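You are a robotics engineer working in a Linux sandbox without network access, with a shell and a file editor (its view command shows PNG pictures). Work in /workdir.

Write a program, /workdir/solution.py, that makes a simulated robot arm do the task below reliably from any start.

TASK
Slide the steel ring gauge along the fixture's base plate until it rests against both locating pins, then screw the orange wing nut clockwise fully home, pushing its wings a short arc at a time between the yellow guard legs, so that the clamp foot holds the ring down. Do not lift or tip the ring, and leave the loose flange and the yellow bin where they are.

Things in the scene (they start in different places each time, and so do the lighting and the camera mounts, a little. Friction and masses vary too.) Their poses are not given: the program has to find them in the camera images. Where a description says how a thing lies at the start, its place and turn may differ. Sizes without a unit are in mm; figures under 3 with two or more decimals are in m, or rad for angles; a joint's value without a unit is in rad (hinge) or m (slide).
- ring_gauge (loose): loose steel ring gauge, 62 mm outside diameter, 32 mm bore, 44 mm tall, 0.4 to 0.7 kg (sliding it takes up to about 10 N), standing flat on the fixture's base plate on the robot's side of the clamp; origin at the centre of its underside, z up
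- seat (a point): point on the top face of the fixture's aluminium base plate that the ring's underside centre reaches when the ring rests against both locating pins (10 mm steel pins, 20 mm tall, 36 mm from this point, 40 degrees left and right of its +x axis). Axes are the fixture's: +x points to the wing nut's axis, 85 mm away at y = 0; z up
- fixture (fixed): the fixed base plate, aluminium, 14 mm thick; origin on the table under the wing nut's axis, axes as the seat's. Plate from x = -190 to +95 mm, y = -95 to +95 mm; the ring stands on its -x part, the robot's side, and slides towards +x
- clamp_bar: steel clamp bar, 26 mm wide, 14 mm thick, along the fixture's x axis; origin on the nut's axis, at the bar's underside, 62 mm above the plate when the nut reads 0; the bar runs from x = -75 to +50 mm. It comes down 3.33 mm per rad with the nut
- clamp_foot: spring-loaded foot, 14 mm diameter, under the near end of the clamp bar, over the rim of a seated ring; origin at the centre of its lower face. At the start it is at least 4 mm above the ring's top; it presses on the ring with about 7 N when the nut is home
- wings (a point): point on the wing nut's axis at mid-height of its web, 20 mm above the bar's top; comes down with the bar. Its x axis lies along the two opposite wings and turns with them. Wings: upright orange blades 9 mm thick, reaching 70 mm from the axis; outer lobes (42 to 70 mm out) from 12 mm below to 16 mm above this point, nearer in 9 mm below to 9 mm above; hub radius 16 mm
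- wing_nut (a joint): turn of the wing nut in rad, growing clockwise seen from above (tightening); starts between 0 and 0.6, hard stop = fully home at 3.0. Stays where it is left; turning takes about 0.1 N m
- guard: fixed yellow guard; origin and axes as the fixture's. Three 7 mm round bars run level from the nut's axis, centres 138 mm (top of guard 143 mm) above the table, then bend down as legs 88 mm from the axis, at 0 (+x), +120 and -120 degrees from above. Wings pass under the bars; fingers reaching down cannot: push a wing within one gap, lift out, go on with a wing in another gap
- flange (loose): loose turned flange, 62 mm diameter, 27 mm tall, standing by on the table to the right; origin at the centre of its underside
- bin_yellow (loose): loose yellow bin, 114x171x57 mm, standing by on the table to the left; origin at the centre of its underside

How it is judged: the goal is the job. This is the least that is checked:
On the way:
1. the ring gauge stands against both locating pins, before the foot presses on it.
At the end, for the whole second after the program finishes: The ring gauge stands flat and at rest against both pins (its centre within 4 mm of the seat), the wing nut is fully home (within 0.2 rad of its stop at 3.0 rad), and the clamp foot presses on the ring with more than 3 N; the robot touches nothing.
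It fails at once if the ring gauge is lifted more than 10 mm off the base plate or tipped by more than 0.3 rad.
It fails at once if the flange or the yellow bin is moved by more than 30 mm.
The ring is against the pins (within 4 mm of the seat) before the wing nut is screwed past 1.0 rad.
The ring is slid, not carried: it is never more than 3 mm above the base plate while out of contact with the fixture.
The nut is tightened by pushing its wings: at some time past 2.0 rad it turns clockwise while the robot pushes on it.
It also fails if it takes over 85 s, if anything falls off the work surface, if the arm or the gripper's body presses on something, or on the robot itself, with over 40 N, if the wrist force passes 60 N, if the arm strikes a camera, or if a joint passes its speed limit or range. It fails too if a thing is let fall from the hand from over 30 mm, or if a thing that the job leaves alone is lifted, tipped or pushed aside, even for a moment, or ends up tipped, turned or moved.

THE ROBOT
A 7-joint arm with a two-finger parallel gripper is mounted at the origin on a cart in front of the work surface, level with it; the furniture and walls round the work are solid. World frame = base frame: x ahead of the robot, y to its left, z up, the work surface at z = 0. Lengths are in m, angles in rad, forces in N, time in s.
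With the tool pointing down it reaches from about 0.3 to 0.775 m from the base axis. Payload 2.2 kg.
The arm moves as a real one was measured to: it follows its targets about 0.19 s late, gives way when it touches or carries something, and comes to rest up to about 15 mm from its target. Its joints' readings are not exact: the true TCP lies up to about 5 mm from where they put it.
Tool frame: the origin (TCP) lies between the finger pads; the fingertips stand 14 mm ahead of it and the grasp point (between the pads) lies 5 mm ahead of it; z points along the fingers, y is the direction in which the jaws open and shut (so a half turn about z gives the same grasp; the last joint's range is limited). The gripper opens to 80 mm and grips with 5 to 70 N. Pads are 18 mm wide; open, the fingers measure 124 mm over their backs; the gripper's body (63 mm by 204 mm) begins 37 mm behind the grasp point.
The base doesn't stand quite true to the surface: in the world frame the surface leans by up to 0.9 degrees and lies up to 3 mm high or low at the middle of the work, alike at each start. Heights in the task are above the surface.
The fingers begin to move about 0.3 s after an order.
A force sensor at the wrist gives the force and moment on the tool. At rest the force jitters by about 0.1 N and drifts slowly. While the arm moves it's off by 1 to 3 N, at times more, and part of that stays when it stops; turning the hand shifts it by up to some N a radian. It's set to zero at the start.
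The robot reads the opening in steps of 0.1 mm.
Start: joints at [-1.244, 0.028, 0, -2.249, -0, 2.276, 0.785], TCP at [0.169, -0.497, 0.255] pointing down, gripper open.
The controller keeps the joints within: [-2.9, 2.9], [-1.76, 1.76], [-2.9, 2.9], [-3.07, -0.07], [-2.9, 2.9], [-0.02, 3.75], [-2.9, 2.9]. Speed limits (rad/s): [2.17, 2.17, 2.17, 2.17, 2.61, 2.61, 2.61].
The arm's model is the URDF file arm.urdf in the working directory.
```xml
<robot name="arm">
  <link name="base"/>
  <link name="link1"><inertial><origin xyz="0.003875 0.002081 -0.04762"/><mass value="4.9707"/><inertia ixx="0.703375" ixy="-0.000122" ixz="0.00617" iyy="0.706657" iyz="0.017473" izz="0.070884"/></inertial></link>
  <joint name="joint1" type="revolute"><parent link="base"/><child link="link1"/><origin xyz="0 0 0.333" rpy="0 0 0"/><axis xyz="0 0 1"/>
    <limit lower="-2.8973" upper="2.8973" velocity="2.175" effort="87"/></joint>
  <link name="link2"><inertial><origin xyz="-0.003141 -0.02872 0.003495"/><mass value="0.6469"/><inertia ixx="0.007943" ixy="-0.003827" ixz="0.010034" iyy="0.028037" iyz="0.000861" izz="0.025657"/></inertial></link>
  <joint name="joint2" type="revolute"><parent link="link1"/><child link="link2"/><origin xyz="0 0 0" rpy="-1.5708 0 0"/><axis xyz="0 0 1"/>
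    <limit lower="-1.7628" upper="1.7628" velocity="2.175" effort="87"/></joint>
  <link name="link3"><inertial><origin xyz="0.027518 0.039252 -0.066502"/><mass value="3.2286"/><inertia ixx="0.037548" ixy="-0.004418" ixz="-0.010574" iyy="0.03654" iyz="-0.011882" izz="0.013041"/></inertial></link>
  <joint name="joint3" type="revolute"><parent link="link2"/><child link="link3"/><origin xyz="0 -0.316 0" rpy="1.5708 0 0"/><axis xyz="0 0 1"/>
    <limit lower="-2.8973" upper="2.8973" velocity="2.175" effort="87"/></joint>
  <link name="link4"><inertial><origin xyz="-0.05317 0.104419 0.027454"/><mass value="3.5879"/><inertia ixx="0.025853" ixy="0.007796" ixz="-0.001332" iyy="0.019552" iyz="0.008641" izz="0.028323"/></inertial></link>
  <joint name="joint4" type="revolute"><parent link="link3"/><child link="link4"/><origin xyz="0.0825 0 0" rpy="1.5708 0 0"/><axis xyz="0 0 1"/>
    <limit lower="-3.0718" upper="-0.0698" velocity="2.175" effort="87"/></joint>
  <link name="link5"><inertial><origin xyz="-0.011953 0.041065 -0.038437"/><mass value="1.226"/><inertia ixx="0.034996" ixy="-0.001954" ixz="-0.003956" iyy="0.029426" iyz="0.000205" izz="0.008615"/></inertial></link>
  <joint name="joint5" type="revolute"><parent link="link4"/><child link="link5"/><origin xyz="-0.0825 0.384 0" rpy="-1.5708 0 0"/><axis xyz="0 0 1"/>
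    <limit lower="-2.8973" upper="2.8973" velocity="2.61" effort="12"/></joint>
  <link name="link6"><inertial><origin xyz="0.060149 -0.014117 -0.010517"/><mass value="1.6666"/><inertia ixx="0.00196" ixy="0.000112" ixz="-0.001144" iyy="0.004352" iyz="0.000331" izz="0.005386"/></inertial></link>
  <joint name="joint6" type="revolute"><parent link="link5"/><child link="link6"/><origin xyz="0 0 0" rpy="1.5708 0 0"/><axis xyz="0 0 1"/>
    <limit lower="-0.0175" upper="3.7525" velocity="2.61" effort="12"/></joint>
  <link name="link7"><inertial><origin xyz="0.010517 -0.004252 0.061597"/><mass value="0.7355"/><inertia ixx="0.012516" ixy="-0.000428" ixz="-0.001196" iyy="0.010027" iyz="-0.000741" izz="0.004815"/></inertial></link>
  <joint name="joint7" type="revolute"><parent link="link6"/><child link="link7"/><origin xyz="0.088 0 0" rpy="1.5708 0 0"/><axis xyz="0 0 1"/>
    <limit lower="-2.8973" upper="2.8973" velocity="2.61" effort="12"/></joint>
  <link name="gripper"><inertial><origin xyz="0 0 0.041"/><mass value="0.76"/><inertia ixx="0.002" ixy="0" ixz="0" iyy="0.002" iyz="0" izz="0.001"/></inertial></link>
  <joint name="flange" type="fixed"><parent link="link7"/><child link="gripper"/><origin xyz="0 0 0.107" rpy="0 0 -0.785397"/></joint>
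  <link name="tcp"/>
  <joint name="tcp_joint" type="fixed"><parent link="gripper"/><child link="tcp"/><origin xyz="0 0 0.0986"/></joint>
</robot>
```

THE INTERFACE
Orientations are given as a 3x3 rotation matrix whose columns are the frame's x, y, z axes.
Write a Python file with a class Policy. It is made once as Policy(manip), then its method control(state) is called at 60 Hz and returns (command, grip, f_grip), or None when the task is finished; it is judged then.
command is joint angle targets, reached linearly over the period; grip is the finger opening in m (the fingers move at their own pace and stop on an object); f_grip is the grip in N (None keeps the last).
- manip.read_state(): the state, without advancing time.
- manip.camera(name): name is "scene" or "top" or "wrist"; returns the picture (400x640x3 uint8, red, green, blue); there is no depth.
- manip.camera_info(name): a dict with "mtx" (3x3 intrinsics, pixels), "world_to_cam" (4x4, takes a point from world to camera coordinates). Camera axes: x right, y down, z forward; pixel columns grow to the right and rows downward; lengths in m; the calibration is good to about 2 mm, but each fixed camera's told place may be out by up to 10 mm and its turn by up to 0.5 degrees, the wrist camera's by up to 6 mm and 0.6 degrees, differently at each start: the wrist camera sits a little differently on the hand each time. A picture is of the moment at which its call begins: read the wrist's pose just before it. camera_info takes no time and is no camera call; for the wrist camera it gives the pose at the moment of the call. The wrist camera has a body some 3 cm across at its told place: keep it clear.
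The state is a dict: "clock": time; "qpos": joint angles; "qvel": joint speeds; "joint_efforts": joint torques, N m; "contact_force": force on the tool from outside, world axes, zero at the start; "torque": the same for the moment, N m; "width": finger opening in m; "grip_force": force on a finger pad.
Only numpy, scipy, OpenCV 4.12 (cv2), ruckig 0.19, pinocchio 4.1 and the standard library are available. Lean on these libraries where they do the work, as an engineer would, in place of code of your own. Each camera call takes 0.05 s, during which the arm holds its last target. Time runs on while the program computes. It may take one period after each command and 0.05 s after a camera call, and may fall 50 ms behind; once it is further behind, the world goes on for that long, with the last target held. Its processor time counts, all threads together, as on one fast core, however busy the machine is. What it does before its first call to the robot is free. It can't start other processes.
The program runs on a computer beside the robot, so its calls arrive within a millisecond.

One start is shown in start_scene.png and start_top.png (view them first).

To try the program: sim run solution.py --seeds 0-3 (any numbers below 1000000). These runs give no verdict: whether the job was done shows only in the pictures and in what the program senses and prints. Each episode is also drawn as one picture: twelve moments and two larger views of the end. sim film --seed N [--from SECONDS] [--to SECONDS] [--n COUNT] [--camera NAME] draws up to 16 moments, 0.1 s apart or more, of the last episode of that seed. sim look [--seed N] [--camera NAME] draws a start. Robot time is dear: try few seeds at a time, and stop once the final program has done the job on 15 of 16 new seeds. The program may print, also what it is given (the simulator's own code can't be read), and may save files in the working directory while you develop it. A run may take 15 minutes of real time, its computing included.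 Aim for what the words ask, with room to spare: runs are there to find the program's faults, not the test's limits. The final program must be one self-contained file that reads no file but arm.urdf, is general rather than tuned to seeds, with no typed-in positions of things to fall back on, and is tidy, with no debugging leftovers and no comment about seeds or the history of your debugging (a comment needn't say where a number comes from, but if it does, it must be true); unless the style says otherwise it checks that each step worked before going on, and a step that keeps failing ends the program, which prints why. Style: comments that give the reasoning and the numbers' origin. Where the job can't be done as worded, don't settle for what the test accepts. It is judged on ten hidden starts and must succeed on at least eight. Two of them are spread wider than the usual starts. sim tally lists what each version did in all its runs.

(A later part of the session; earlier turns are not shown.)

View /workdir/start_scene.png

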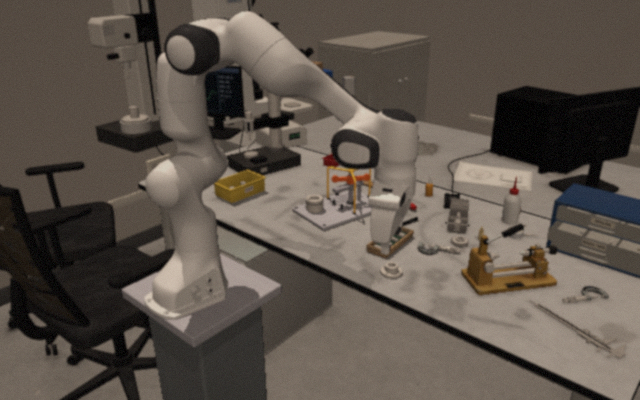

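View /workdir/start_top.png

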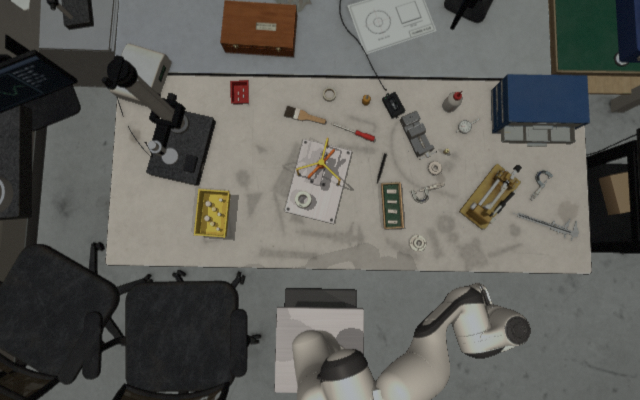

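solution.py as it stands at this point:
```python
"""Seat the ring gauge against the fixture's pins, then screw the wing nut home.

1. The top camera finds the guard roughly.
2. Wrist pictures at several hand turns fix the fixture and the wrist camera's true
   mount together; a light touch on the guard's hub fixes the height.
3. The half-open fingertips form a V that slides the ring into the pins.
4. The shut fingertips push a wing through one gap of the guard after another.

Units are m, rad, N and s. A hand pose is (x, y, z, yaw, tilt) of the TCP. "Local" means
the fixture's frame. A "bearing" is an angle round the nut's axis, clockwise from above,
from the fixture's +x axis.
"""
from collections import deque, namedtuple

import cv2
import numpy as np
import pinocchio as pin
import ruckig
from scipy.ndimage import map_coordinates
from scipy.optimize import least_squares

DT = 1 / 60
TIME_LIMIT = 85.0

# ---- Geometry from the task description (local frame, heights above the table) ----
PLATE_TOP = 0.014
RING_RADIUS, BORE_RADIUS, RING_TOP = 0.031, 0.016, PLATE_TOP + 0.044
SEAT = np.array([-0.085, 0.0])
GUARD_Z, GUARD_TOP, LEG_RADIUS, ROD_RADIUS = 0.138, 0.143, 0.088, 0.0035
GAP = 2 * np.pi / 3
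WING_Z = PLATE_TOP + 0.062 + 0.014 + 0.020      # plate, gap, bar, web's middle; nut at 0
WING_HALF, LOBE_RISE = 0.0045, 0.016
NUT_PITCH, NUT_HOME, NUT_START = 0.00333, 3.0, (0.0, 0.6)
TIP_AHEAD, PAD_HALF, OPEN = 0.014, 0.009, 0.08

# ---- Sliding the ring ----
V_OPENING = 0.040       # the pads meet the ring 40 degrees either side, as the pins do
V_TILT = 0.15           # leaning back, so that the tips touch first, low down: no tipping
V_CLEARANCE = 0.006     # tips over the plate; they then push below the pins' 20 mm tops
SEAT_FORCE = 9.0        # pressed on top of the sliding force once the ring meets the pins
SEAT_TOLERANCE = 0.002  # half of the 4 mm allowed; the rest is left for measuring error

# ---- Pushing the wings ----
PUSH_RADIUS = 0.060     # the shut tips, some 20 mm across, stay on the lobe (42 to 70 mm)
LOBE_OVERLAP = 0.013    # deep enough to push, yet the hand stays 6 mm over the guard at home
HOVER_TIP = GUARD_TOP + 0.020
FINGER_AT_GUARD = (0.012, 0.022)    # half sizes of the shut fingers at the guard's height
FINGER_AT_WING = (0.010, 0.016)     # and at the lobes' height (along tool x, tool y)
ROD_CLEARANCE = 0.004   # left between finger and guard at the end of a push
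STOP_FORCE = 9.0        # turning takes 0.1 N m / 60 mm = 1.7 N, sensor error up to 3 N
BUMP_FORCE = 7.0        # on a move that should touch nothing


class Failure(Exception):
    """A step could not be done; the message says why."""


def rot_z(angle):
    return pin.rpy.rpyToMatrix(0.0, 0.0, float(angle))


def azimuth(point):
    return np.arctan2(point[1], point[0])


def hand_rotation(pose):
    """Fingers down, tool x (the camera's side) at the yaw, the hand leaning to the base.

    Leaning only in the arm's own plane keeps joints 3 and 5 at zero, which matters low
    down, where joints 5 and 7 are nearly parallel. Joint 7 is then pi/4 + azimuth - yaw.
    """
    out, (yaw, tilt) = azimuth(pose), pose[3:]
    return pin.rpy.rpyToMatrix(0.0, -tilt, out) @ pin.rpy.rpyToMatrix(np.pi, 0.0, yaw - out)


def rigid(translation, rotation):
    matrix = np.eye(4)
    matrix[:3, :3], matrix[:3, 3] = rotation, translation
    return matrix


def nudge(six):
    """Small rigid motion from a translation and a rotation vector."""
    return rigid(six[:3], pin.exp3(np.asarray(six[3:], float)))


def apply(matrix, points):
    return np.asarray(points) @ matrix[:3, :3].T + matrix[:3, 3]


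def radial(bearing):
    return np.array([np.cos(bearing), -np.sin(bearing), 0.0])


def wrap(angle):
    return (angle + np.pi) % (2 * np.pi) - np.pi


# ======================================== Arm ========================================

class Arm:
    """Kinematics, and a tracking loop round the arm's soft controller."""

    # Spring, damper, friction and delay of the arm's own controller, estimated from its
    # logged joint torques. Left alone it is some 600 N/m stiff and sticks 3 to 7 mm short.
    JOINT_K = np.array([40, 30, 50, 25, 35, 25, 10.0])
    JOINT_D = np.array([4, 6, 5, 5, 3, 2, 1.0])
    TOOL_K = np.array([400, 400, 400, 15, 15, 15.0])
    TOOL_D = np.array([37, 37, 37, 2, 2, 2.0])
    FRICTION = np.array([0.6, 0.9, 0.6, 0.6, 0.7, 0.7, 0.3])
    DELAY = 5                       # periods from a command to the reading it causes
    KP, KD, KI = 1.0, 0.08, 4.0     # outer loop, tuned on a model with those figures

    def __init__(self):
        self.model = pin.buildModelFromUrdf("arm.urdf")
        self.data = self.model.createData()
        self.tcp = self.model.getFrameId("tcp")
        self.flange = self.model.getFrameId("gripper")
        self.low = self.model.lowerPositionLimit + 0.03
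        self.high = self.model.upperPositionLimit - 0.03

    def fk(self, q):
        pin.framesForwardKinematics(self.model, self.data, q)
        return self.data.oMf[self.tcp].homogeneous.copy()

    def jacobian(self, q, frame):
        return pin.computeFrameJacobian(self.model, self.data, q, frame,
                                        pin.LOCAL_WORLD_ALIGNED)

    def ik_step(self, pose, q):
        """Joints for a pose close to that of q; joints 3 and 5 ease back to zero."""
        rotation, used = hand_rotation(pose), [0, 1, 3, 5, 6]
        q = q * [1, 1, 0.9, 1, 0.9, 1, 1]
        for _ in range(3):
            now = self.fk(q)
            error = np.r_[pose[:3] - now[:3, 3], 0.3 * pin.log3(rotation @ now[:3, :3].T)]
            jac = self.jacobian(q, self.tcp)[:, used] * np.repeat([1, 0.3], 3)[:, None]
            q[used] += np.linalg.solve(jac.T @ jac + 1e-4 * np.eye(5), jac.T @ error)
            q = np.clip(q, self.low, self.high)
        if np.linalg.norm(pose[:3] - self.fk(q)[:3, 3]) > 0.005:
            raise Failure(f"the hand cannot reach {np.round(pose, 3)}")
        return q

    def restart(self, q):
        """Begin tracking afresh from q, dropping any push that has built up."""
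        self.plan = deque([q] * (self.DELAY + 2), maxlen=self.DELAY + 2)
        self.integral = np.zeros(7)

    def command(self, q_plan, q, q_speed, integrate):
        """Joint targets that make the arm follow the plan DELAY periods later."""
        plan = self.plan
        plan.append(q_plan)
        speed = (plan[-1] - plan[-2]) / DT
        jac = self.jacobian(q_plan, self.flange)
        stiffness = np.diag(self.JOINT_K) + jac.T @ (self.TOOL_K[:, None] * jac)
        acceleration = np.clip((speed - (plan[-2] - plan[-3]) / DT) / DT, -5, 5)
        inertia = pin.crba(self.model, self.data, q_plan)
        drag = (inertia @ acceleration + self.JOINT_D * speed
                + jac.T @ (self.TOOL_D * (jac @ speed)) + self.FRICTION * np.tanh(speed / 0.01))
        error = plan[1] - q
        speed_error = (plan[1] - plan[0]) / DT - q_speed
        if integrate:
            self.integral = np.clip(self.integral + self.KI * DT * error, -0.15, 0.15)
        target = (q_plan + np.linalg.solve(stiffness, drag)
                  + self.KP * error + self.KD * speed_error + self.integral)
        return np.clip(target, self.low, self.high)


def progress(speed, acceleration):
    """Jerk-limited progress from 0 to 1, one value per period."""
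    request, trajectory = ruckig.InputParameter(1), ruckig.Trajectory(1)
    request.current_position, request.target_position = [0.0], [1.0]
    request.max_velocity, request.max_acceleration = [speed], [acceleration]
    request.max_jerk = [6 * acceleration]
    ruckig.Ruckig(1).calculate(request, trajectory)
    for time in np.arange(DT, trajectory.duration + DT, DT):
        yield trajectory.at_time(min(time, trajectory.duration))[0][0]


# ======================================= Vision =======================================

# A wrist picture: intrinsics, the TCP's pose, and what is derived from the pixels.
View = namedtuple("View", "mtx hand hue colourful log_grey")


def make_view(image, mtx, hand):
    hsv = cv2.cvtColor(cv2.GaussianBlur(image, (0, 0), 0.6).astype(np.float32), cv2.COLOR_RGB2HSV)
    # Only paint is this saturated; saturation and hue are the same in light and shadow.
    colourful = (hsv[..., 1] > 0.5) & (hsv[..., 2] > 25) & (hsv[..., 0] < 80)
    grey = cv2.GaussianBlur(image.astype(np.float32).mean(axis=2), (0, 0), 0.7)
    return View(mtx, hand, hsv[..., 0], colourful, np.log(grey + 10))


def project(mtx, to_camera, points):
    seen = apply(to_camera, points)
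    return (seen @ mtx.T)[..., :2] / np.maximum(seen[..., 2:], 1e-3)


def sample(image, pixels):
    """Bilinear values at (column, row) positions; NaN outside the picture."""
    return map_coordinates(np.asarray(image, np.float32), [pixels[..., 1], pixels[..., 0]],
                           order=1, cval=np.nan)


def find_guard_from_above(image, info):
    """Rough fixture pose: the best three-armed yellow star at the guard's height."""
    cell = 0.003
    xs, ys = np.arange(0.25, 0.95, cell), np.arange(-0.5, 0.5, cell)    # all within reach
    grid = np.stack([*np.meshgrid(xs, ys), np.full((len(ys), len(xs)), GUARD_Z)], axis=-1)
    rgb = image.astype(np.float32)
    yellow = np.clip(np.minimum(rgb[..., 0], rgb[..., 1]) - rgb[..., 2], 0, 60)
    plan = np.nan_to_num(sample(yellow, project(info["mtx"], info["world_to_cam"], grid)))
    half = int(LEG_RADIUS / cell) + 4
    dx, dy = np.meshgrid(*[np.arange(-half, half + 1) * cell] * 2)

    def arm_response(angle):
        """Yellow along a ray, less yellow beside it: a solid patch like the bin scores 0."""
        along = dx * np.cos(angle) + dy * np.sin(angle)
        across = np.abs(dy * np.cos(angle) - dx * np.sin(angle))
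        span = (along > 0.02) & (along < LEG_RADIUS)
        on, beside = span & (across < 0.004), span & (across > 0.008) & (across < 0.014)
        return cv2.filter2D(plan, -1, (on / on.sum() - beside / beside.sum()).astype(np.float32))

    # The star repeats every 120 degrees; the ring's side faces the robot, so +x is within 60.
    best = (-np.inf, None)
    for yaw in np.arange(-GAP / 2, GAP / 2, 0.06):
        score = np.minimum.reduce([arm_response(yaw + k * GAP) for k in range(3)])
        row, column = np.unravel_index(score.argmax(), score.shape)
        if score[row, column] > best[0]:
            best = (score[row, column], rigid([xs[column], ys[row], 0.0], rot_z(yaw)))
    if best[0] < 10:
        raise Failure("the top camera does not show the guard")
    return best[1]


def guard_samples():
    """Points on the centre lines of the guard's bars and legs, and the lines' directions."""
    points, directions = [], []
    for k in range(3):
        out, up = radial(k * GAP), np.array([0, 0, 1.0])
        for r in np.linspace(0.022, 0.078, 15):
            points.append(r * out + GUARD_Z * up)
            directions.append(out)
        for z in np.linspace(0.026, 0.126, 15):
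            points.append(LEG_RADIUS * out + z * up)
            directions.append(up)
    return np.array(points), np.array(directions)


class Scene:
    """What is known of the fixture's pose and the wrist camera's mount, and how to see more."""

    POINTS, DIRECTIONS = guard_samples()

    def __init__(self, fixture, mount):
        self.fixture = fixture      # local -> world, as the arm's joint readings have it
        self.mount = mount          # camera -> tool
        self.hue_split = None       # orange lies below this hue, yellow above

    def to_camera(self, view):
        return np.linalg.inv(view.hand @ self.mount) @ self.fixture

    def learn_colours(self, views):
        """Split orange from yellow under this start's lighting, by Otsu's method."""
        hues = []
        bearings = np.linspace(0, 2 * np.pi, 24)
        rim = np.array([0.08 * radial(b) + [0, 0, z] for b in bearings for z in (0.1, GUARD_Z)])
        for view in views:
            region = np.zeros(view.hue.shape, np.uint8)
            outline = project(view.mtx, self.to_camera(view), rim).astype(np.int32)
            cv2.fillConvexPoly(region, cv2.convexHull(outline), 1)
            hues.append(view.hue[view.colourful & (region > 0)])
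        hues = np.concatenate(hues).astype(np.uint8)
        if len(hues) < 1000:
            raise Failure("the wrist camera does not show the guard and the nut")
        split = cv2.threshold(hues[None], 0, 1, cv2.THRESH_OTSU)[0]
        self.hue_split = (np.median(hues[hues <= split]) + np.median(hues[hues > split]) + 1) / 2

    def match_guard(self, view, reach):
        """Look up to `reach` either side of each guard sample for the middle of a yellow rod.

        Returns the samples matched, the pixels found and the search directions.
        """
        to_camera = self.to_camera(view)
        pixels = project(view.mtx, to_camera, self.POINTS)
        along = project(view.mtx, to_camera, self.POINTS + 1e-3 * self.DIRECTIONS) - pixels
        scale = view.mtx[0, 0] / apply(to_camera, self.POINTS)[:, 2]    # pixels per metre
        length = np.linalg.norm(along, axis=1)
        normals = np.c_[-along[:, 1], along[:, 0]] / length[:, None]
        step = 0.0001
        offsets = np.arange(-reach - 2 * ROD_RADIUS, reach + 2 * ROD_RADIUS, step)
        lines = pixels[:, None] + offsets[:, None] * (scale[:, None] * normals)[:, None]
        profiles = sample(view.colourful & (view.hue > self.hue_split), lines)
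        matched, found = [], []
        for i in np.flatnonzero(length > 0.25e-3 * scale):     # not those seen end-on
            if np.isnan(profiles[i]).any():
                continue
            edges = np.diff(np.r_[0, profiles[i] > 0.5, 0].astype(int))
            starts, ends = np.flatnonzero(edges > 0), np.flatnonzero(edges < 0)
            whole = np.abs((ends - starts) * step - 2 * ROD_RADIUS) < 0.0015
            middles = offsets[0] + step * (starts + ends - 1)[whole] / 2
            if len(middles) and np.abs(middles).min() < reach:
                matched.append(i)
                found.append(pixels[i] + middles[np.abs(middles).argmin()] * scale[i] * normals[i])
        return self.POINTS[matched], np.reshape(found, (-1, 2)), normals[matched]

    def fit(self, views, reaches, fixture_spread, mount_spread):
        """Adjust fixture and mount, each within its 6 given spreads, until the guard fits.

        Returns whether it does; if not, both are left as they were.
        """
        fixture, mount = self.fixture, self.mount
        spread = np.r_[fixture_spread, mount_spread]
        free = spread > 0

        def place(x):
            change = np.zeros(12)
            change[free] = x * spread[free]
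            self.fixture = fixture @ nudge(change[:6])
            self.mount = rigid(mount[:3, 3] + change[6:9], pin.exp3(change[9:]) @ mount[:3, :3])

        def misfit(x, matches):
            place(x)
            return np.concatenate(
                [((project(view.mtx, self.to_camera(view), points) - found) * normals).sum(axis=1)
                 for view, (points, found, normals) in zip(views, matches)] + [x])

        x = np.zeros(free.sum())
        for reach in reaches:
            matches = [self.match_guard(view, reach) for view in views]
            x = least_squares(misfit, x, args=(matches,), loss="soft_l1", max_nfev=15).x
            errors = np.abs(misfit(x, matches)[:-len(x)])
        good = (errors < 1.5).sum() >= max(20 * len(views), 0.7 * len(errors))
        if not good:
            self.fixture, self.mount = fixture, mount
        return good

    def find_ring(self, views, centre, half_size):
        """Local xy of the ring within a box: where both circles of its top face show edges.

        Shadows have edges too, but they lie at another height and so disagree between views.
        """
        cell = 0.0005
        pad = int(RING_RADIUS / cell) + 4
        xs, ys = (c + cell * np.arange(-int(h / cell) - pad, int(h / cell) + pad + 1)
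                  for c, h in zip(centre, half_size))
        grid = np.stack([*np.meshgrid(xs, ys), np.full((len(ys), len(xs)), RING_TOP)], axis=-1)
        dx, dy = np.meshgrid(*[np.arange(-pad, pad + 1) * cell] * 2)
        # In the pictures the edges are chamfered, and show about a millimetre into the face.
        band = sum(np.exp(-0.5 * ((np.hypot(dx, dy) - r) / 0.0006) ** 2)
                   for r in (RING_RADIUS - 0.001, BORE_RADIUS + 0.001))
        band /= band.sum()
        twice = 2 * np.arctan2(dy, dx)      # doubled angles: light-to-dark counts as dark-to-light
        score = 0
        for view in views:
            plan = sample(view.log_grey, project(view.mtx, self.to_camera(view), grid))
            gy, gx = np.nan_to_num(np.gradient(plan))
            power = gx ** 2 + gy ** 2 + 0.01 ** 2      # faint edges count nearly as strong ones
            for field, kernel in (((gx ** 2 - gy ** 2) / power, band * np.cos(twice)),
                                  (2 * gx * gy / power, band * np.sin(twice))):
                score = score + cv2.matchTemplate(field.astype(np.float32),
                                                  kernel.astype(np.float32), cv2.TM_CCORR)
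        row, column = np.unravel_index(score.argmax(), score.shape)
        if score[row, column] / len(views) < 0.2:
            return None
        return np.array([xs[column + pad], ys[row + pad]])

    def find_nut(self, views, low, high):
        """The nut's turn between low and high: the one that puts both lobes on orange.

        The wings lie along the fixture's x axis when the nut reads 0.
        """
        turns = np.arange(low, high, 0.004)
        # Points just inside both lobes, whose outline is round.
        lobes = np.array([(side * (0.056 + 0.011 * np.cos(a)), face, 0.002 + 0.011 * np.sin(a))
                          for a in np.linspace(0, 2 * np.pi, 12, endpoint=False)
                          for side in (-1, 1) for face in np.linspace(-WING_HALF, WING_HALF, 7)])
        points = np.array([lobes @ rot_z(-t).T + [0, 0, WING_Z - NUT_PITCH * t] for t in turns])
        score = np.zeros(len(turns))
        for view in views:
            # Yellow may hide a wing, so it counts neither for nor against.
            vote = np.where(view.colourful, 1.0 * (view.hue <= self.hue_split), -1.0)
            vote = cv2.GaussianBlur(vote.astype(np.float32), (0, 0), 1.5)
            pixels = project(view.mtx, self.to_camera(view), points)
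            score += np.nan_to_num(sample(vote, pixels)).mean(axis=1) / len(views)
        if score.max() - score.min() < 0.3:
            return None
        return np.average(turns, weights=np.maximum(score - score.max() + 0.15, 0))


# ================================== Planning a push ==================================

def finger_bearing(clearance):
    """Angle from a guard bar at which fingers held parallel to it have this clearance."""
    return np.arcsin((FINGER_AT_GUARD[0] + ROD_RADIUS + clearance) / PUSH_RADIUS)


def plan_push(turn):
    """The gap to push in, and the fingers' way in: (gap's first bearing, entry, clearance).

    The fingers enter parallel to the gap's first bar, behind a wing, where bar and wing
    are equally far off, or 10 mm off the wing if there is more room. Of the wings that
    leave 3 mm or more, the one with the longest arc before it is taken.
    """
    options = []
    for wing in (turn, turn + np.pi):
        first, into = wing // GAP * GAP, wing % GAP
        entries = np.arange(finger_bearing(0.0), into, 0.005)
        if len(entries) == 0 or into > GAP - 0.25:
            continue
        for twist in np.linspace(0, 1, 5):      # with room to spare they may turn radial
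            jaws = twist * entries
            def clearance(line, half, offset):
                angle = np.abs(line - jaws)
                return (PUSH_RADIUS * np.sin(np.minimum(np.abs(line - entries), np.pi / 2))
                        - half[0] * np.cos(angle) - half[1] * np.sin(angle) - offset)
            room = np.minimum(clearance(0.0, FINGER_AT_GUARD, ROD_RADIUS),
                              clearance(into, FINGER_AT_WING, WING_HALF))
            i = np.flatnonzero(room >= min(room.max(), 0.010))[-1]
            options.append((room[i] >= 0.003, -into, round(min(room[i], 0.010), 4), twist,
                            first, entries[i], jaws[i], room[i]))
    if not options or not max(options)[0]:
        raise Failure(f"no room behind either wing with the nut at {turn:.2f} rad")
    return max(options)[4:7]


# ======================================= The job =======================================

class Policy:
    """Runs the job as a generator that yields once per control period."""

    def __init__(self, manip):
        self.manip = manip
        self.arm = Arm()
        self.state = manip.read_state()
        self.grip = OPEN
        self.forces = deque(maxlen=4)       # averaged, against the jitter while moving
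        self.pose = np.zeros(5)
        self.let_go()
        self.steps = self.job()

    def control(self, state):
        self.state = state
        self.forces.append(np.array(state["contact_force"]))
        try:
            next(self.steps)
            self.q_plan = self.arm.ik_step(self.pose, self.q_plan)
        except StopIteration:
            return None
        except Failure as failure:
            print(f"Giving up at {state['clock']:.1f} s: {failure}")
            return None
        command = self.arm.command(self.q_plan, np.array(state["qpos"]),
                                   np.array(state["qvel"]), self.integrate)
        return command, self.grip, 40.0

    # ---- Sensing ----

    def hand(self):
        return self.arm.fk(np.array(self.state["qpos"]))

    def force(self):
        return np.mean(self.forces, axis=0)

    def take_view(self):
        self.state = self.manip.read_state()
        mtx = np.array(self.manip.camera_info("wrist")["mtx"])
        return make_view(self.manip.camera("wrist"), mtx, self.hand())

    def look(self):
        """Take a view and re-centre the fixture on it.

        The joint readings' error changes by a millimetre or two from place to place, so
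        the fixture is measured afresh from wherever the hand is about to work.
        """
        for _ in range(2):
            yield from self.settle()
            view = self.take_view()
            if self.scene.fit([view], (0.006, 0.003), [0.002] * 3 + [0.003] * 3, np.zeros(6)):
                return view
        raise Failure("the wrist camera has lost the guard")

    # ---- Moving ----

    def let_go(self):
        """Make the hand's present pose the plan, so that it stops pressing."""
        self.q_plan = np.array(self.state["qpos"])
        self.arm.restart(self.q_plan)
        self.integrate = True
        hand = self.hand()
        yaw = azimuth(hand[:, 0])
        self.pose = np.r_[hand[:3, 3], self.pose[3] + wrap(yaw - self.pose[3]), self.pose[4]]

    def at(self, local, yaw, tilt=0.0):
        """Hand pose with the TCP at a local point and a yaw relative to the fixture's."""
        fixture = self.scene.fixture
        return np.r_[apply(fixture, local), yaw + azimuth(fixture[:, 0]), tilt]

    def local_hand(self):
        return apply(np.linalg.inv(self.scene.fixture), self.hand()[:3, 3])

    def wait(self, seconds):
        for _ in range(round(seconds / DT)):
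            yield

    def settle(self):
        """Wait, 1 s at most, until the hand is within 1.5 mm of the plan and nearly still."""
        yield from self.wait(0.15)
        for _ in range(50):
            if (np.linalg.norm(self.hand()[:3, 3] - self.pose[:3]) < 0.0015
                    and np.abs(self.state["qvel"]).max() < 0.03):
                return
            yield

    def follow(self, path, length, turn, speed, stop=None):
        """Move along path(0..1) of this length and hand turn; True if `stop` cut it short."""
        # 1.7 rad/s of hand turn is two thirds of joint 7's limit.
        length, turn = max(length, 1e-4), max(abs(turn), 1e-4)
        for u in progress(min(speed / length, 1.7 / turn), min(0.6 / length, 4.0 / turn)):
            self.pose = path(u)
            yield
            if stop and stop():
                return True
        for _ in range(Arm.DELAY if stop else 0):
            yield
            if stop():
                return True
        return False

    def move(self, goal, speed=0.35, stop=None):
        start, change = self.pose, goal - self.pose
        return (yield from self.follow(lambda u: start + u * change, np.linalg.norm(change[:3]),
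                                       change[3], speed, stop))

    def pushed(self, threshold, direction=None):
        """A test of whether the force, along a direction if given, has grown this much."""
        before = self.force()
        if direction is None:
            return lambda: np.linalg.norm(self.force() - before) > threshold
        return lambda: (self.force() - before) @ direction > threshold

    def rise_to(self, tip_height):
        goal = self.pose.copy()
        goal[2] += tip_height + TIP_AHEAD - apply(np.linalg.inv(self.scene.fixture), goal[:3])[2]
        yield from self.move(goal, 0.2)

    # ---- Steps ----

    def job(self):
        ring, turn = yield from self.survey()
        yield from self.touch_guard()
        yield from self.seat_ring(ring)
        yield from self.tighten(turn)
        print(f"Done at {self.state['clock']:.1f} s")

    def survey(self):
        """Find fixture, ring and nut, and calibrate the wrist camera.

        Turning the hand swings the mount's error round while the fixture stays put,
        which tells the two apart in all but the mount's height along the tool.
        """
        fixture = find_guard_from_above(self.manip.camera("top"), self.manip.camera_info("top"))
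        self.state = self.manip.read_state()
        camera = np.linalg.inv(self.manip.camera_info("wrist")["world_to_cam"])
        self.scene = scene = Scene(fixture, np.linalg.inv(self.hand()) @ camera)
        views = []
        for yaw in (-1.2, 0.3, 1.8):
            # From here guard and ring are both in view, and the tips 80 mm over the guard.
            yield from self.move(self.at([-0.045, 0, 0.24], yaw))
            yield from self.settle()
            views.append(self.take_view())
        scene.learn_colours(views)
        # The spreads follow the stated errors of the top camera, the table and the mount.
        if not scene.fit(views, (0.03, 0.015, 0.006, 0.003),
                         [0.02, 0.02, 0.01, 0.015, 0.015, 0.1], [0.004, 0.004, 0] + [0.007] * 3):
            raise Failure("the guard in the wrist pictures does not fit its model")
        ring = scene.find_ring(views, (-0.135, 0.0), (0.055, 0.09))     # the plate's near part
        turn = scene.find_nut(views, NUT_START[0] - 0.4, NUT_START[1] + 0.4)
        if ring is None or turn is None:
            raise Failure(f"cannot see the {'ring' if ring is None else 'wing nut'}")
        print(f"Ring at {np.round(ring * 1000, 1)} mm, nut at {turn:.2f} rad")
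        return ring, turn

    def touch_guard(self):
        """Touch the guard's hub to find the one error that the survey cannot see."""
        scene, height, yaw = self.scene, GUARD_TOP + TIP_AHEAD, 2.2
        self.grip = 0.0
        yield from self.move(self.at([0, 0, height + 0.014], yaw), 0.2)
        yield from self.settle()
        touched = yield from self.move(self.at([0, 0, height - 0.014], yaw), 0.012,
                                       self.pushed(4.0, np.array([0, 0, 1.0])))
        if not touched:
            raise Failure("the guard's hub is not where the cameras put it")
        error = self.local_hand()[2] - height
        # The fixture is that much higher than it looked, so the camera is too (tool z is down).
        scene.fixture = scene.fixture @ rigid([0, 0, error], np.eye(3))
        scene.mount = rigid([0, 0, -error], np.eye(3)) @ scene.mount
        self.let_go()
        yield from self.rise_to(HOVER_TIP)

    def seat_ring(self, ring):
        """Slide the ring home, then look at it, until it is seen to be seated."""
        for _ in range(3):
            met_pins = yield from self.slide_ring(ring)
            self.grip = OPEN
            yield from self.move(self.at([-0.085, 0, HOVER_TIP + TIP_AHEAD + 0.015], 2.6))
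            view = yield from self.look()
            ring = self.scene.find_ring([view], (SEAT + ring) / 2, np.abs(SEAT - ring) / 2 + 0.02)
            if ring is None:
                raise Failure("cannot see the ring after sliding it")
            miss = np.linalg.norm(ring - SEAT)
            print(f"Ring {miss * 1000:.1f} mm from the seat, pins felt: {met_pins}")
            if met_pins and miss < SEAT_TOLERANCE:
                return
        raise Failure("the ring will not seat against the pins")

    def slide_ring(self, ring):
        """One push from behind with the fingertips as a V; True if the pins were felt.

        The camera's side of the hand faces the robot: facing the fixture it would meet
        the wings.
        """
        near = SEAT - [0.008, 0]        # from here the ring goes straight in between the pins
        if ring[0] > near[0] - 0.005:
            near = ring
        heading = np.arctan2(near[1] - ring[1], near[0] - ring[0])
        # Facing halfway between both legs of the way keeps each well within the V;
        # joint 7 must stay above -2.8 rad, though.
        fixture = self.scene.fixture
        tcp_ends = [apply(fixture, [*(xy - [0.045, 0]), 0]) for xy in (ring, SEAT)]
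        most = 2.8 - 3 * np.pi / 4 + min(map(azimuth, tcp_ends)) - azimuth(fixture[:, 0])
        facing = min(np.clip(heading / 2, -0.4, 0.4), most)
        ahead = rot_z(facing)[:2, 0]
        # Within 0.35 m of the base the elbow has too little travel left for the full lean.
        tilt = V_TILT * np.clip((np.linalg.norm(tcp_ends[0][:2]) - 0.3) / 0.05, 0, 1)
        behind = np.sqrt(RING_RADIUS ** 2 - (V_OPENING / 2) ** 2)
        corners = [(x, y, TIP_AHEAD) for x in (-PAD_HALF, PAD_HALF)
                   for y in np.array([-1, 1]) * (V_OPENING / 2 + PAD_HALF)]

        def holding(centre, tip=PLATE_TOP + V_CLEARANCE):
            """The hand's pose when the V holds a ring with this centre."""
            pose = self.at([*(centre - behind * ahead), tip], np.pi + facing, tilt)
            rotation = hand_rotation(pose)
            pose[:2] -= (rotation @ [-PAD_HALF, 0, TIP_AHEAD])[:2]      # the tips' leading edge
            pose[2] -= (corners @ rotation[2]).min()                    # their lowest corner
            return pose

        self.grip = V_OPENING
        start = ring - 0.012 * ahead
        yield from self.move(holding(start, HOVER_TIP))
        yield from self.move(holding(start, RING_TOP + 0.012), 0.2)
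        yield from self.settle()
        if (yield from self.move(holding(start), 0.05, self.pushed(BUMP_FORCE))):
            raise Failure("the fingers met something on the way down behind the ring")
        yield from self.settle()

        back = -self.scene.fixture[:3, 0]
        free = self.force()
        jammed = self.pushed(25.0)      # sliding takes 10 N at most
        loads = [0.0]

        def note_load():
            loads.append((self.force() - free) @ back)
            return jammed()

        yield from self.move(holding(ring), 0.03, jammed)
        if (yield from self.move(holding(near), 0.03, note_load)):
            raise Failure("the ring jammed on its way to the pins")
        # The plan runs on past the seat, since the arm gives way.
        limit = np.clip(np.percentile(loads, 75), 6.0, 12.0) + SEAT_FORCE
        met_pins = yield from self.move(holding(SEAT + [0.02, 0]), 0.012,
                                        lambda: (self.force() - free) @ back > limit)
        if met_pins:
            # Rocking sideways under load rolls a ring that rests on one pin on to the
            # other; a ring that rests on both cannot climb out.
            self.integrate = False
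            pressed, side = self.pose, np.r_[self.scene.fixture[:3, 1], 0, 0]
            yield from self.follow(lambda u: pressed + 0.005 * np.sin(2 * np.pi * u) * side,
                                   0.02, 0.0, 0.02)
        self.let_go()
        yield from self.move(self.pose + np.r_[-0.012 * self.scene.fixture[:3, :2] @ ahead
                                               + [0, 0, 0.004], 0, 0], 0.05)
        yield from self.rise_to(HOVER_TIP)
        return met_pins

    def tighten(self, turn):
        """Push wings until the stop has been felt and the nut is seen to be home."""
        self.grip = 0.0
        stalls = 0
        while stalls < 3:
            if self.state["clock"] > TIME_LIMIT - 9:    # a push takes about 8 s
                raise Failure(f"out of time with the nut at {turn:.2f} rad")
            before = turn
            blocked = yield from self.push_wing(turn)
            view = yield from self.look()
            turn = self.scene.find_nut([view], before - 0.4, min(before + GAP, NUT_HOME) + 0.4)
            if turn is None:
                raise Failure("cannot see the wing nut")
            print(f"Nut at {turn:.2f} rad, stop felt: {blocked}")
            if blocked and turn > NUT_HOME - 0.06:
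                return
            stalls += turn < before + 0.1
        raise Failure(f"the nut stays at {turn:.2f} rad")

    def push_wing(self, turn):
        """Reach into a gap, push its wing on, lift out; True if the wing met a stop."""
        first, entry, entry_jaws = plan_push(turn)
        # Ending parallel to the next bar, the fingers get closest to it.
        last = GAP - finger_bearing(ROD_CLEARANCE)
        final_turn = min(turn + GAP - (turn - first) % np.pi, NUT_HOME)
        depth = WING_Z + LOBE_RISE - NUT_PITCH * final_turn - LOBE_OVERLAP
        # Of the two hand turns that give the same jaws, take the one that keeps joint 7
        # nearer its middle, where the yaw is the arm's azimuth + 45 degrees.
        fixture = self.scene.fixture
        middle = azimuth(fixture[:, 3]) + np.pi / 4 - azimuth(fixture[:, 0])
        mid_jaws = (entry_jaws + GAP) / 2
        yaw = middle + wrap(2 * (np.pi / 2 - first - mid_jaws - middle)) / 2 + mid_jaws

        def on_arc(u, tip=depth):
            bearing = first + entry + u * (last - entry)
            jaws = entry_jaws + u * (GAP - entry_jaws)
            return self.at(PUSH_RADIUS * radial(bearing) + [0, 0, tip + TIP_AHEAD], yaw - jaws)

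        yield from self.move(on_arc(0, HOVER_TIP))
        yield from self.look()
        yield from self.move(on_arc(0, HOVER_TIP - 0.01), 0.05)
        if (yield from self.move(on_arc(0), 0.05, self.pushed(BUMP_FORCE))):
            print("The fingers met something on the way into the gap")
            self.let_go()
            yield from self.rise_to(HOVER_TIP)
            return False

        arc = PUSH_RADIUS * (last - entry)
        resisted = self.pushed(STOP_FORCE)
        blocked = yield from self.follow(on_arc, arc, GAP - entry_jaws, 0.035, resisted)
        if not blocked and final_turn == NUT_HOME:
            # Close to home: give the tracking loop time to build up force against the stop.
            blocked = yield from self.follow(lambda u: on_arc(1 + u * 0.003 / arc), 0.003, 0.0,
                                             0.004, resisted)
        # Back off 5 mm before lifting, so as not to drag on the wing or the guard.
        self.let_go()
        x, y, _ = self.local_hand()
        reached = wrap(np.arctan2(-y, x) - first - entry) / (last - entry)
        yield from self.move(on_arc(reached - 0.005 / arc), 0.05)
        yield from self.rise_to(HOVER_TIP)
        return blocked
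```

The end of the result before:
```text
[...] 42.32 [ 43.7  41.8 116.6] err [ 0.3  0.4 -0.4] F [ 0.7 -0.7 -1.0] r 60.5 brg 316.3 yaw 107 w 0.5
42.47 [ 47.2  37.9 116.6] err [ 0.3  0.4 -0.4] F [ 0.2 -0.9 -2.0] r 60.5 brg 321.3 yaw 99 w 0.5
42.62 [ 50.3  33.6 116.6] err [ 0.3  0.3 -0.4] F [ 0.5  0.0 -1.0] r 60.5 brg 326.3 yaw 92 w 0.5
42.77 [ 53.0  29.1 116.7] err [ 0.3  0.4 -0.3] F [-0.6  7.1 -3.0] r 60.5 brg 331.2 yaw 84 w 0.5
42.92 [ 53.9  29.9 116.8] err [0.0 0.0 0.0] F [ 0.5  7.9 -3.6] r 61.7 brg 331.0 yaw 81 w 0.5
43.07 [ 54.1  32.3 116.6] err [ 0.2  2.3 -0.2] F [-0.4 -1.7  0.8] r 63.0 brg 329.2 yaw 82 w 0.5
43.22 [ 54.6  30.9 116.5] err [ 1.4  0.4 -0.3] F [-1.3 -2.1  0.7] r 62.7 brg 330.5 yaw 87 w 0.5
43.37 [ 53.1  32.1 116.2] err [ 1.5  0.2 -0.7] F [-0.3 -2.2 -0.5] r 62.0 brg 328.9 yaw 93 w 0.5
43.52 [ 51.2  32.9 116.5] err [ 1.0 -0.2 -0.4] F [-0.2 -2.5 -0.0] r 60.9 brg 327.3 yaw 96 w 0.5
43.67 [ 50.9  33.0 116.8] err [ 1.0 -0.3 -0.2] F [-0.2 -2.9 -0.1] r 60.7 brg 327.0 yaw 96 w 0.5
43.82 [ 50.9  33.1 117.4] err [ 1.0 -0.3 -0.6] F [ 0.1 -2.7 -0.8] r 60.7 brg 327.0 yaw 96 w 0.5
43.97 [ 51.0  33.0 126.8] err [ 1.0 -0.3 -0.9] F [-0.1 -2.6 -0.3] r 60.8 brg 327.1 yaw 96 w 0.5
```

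```bash
cd /workdir; cat > dev/v.py <<'E'
import sys,pickle; sys.path.insert(0,'.')
from solution import *
np.set_printoptions(precision=2,suppress=True,linewidth=200)
R,L=pickle.load(open('dev/run_670_055.pkl','rb'))
I=[R[i]['im'][...,::-1] for i in (0,1,2,3,7,8,9,10)]
cv2.imwrite('m.png',cv2.convertScaleAbs(np.vstack([np.hstack(I[i:i+2]) for i in range(0,8,2)]),alpha=1.3))
for l in L[(L[:,0]>42.6)&(L[:,0]<43.05)]: print(l[0].round(2),l[1:4],l[7:10],l[12:])
E
python3 dev/v.py; sim film --seed 0 --from 42 --to 43.2 --n 6 --camera wrist
```

View /workdir/m.png

```text
42.62 [ 50.31  33.57 116.64] [ 0.52  0.04 -1.05] [ 0.38 -0.2   0.  ]
42.63 [ 50.63  33.07 116.65] [ 0.73 -0.39 -1.07] [ 0.37 -0.2  -0.  ]
42.65 [ 50.95  32.56 116.65] [ 1.04 -0.71 -1.28] [ 0.35 -0.2  -0.  ]
42.67 [ 51.27  32.05 116.67] [ 0.92 -0.42 -1.43] [ 0.34 -0.2   0.01]
42.68 [ 51.58  31.54 116.67] [ 1.08  0.37 -1.43] [ 0.35 -0.23 -0.01]
42.7 [ 51.88  31.02 116.67] [ 0.69  0.08 -1.26] [ 0.34 -0.22 -0.  ]
42.72 [ 52.19  30.5  116.69] [ 0.37 -0.25 -1.25] [ 0.35 -0.21  0.01]
42.73 [ 52.48  29.97 116.69] [ 0.39 -0.33 -0.95] [ 0.32 -0.2   0.02]
42.75 [ 52.77  29.43 116.7 ] [ 0.18  0.21 -1.64] [ 0.45 -0.21  0.05]
42.77 [ 53.01  29.09 116.71] [-0.56  7.14 -2.95] [ 2.16 -0.43  0.07]
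42.78 [ 53.1   29.26 116.72] [-0.36  4.53 -2.28] [ 1.39 -0.31  0.08]
42.8 [ 53.19  29.42 116.72] [-0.33  3.68 -1.68] [ 1.1  -0.26  0.07]
42.82 [ 53.28  29.52 116.72] [ 0.64  4.38 -2.05] [ 1.12 -0.36  0.07]
42.83 [ 53.38  29.62 116.72] [ 0.68  4.41 -2.04] [ 1.21 -0.42  0.08]
42.85 [ 53.49  29.66 116.73] [ 0.12  5.48 -2.53] [ 1.43 -0.47  0.08]
42.87 [ 53.6   29.71 116.74] [ 0.37  6.46 -3.33] [ 1.59 -0.58  0.09]
42.88 [ 53.71  29.76 116.75] [ 0.29  7.54 -3.24] [ 1.81 -0.69  0.1 ]
42.9 [ 53.82  29.83 116.77] [ 0.28  8.32 -3.71] [ 1.95 -0.75  0.1 ]
42.92 [ 53.92  29.91 116.79] [ 0.5   7.91 -3.56] [ 1.99 -0.81  0.11]
42.93 [ 54.    30.01 116.8 ] [ 0.61  8.73 -3.57] [ 2.06 -0.9   0.1 ]
42.95 [ 54.09  30.07 116.81] [ 1.36  9.68 -4.13] [ 2.16 -1.06  0.12]
42.97 [ 54.17  30.12 116.82] [ 1.61 10.45 -3.93] [ 2.29 -1.18  0.1 ]
42.98 [ 54.25  30.16 116.84] [ 2.55 11.14 -4.22] [ 2.39 -1.31  0.1 ]
43.0 [ 53.97  30.82 116.42] [ 1.48  5.75 -1.07] [ 1.6  -0.9  -0.35]
43.02 [ 54.41  31.37 116.91] [ 0.22 -0.18 -0.76] [ 0.28 -0.15 -0.04]
43.03 [ 54.3   31.77 116.6 ] [-0.06 -1.32 -0.12] [-0.09 -0.02 -0.01]
picture: /workdir/pics/part_0_0.png
```

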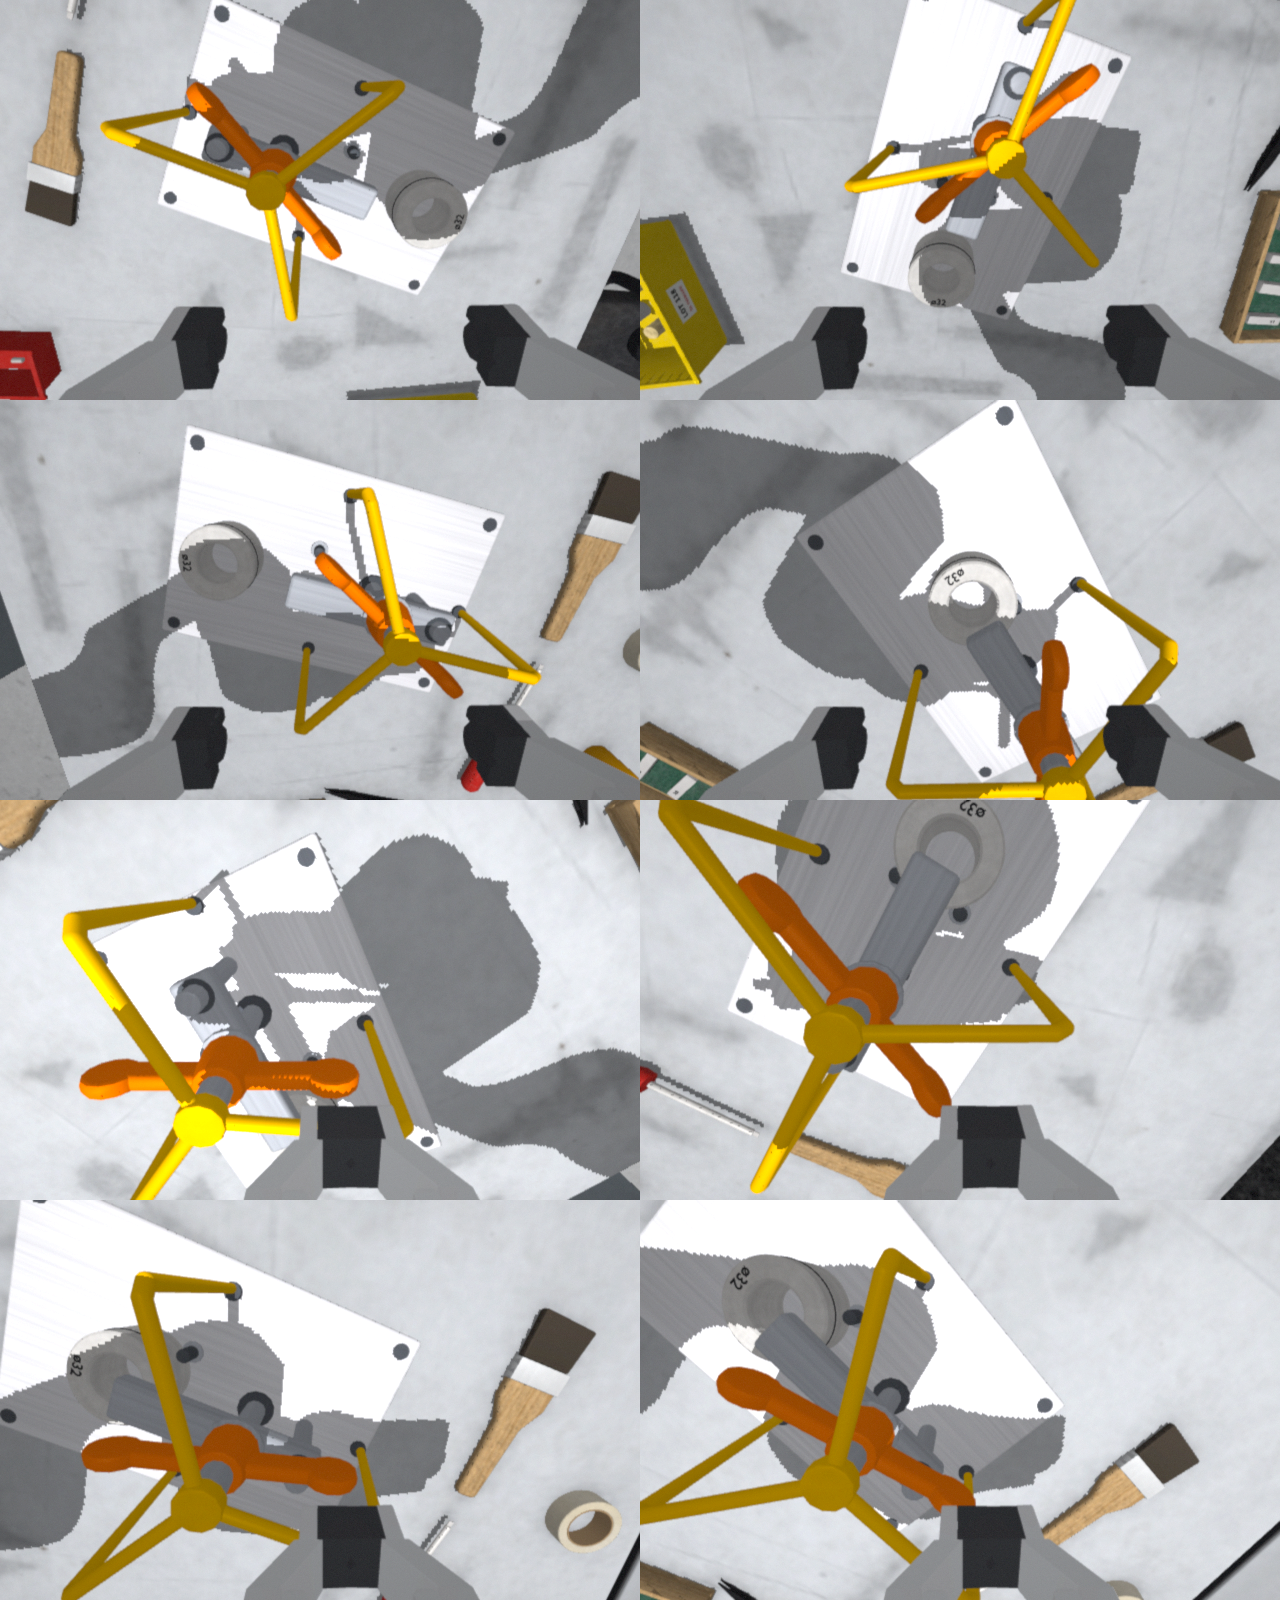

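```bash
cd /workdir; cat > dev/v2.py <<'E'
import sys,pickle; sys.path.insert(0,'.')
from solution import *
R,L=pickle.load(open('dev/run_670_055.pkl','rb'))
I=[]
for i in (0,2,4,5,6,7,9,10):
    r=R[i]; F=r.get('F2'); M=r['M']
    if F is None: F=R[3]['F']; M=R[3]['M']
    T=np.linalg.inv(r['hand']@M)@F
    c=project(r['mtx'],T,np.array([.038,0,.09])); k=5
    A=np.array([[k,0,225-k*c[0]],[0,k,225-k*c[1]]])
    im=cv2.convertScaleAbs(cv2.warpAffine(r['im'][...,::-1],A,(450,450),flags=cv2.INTER_CUBIC),alpha=1.7)
    for z,col in ((.08,(255,0,0)),(.09,(0,255,0)),(.1,(0,0,255))):
        an=np.linspace(0,6.28,14)
        for p in project(r['mtx'],T,np.c_[.038+.006*np.cos(an),.006*np.sin(an),z+0*an]): cv2.circle(im,tuple((A@[*p,1]).astype(int)),1,col,-1)
    I.append(im)
cv2.imwrite('m.png',np.vstack([np.hstack(I[:4]),np.hstack(I[4:])]))
info=pickle.load(open('dev/p0.pkl','rb'))['top'][0]; out=[]
for s in range(36):
    im=cv2.imread(f'dev/top_{s}.png')[...,::-1].copy(); F=find_guard_from_above(im,info); T=info['world_to_cam']
    f=im.astype(np.float32); ye=np.clip(f[...,1]-f[...,2],0,None)*(f[...,1]>.68*f[...,0]); o=np.clip(f[...,0]-1.35*f[...,1],0,None)
    from scipy.optimize import minimize
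    P=np.array([r*radial(k*GAP)+[0,0,.138] for k in range(3) for r in np.linspace(.02,.08,20)]); yb=cv2.GaussianBlur(ye,(0,0),.8)
    G=lambda x:F@nudge(np.array([x[0]*.01,x[1]*.01,0,0,0,x[2]*.1]))
    x=minimize(lambda x:-sample(yb,project(info['mtx'],T@G(x),P)).mean(),np.zeros(3),method='Powell').x
    ts=np.arange(-.5,1.1,.01); ob=cv2.GaussianBlur(o,(0,0),.8)
    sc=[sample(ob,project(info['mtx'],T@G(x),np.array([r*radial(t)+[0,0,.115] for r in np.r_[np.linspace(-.068,-.03,20)]]))).mean() for t in ts]
    out.append(round(ts[np.argmax(sc)],2))
print(np.array(out)); print(np.sort(out))
E
python3 dev/v2.py
```

View /workdir/m.png

```text
[0.51 0.09 0.57 0.17 0.57 0.24 0.03 0.61 0.15 0.18 0.1  0.39 0.28 0.3
 0.14 0.23 0.4  0.34 0.43 0.25 0.49 0.14 0.26 0.32 0.01 0.35 0.32 0.46
 0.11 0.49 0.38 0.19 0.26 0.47 0.55 0.4 ]
[0.01 0.03 0.09 0.1  0.11 0.14 0.14 0.15 0.17 0.18 0.19 0.23 0.24 0.25
 0.26 0.26 0.28 0.3  0.32 0.32 0.34 0.35 0.38 0.39 0.4  0.4  0.43 0.46
 0.47 0.49 0.49 0.51 0.55 0.57 0.57 0.61]
```

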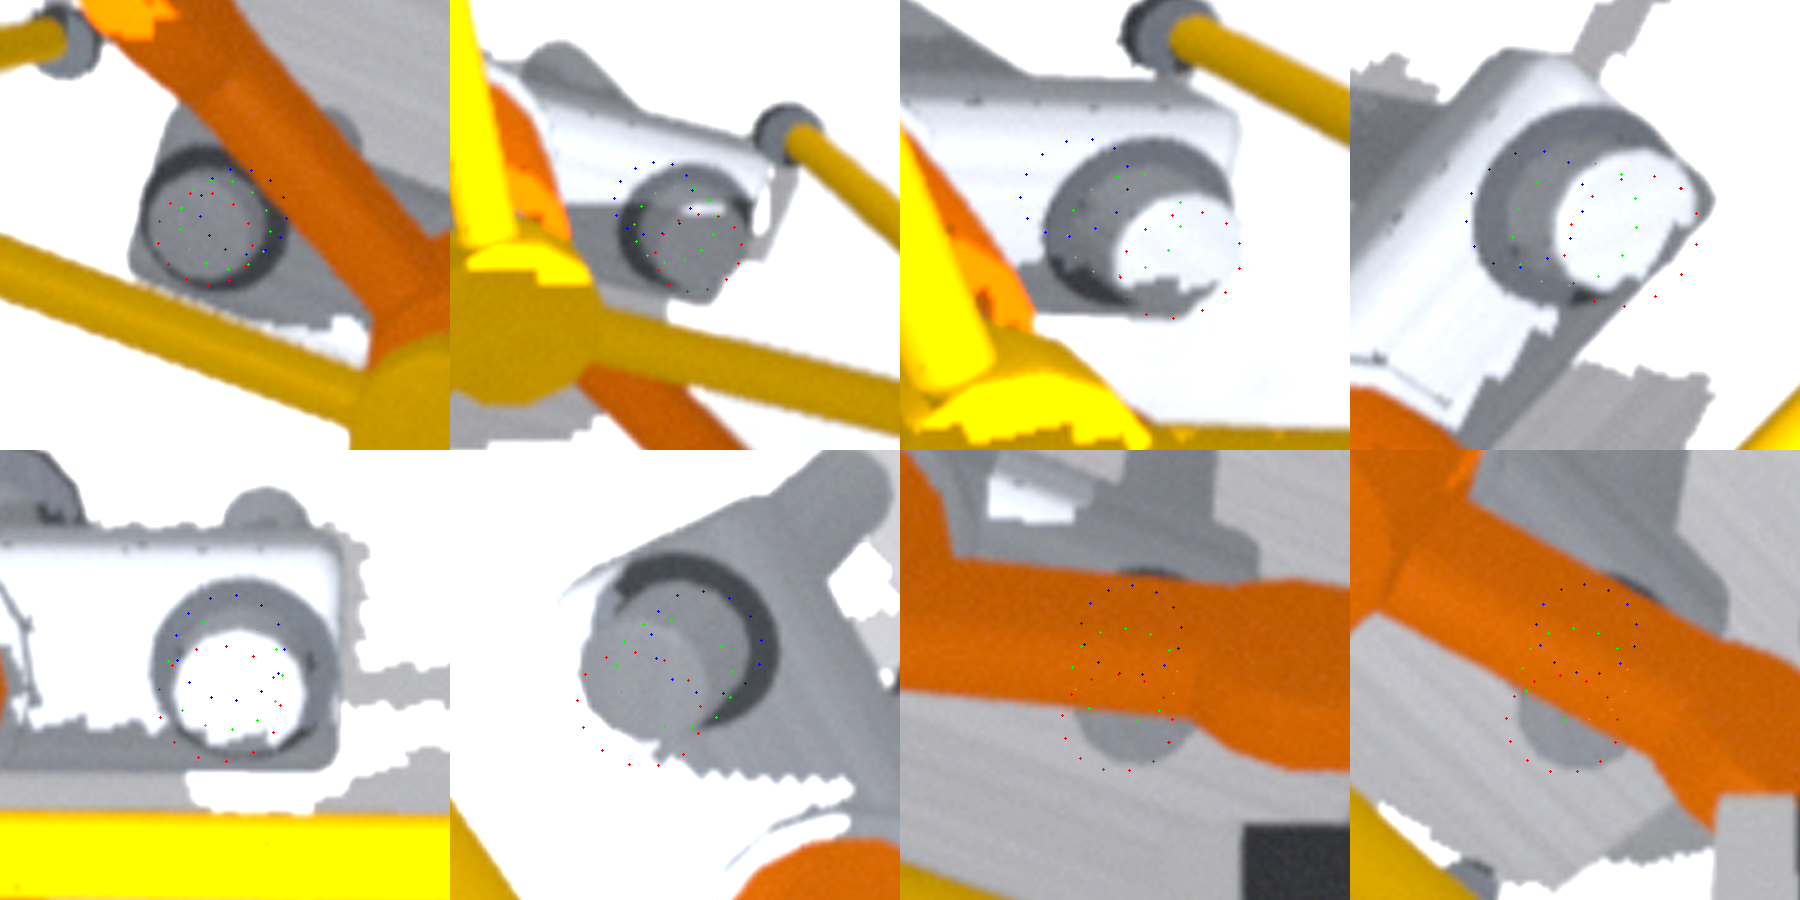

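```bash
cd /workdir; python3 - <<'E'
s=open('solution.py').read()
i=s.index('        self.q_plan = np.array(self.state["qpos"])\n        self.arm.restart'); j=s.index("    def at(")
s=s[:i]+'''        hand = self.hand()
        yaw = self.pose[3] + wrap(azimuth(hand[:, 0]) - self.pose[3])
        self.pose = np.r_[hand[:3, 3], yaw, self.pose[4]]
        self.q_plan = self.arm.ik_step(self.pose, self.q_plan)
        self.arm.restart(self.q_plan)
        self.integrate = True

'''+s[j:]
s=s.replace("        self.pose = np.zeros(5)\n","        self.pose, self.q_plan = np.zeros(5), np.array(self.state[\"qpos\"])\n")
open('solution.py','w').write(s)
E
cat > dev/exp.py <<'E'

_Q=Policy
class Policy(_Q):
    def job(s):
        global plan_push, STOP_FORCE
        ring,turn=yield from s.survey(); yield from s.touch_guard()
        for k in range(5):
            b=yield from s.push_wing(turn); v=yield from s.look(); turn=s.scene.find_nut([v],turn-.4,3.4); print('nut %.3f'%turn,b)
            if b: break
        STOP_FORCE=22.
        plan_push=lambda t:(GAP,np.radians(18.),0.)
        b=yield from s.push_wing(turn); v=yield from s.look(); turn=s.scene.find_nut([v],turn-.4,3.4); print('other wing, 22 N: nut %.3f'%turn,b)
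        # side view of wing and post
        s.grip=OPEN
        yield from s.move(s.at([0.035,-0.02,.18],-1.57)); yield from s.settle(); s.take_view()
        yield from s.move(s.at([0.02,-0.07,.18],-1.57)); yield from s.settle(); s.take_view()
E
cat solution.py dev/tail.py dev/exp.py > dev/d.py; sim run dev/d.py --seeds 2
```

```text
seed 2: ran (45.45 s, 0.33 s of it while the program computed)
  peaks (forces smoothed over 0.04 s; joint_speed as a share of its limit): {'wrist_N': 26.49, 'joint_speed': 0.75}
  printed:
    Ring at [-135.5   43.5] mm, nut at 0.58 rad
      touch t=9.8 -0.3 fix [0.5792 0.0294 0.0031] [-0.016   0.0069  0.9998] -0.248 mount [ 4.  -0.6  0.3]
      look t=10.9 [-1.1  1.1 -0. ] 46
      look t=15.8 [ 0.4  0.1 -0. ] 70
    nut 0.964 False
      look t=17.1 [ 0.3 -1.4 -1.5] 70
      look t=23.2 [-0.4 -0.   0.4] 49
    nut 1.995 False
      look t=26.4 [0.2 1.1 0.6] 67
      look t=33.1 [ 0.3 -0.7 -0.5] 65
    nut 2.850 True
      look t=34.9 [-0.9  0.1  0.7] 51
      look t=40.0 [ 0.   0.2 -0. ] 51
    other wing, 22 N: nut 2.857 True
    dev/run_583_037.pkl
seed 2 drawn, picture: /workdir/pics/film_4_2.png
1 run
```

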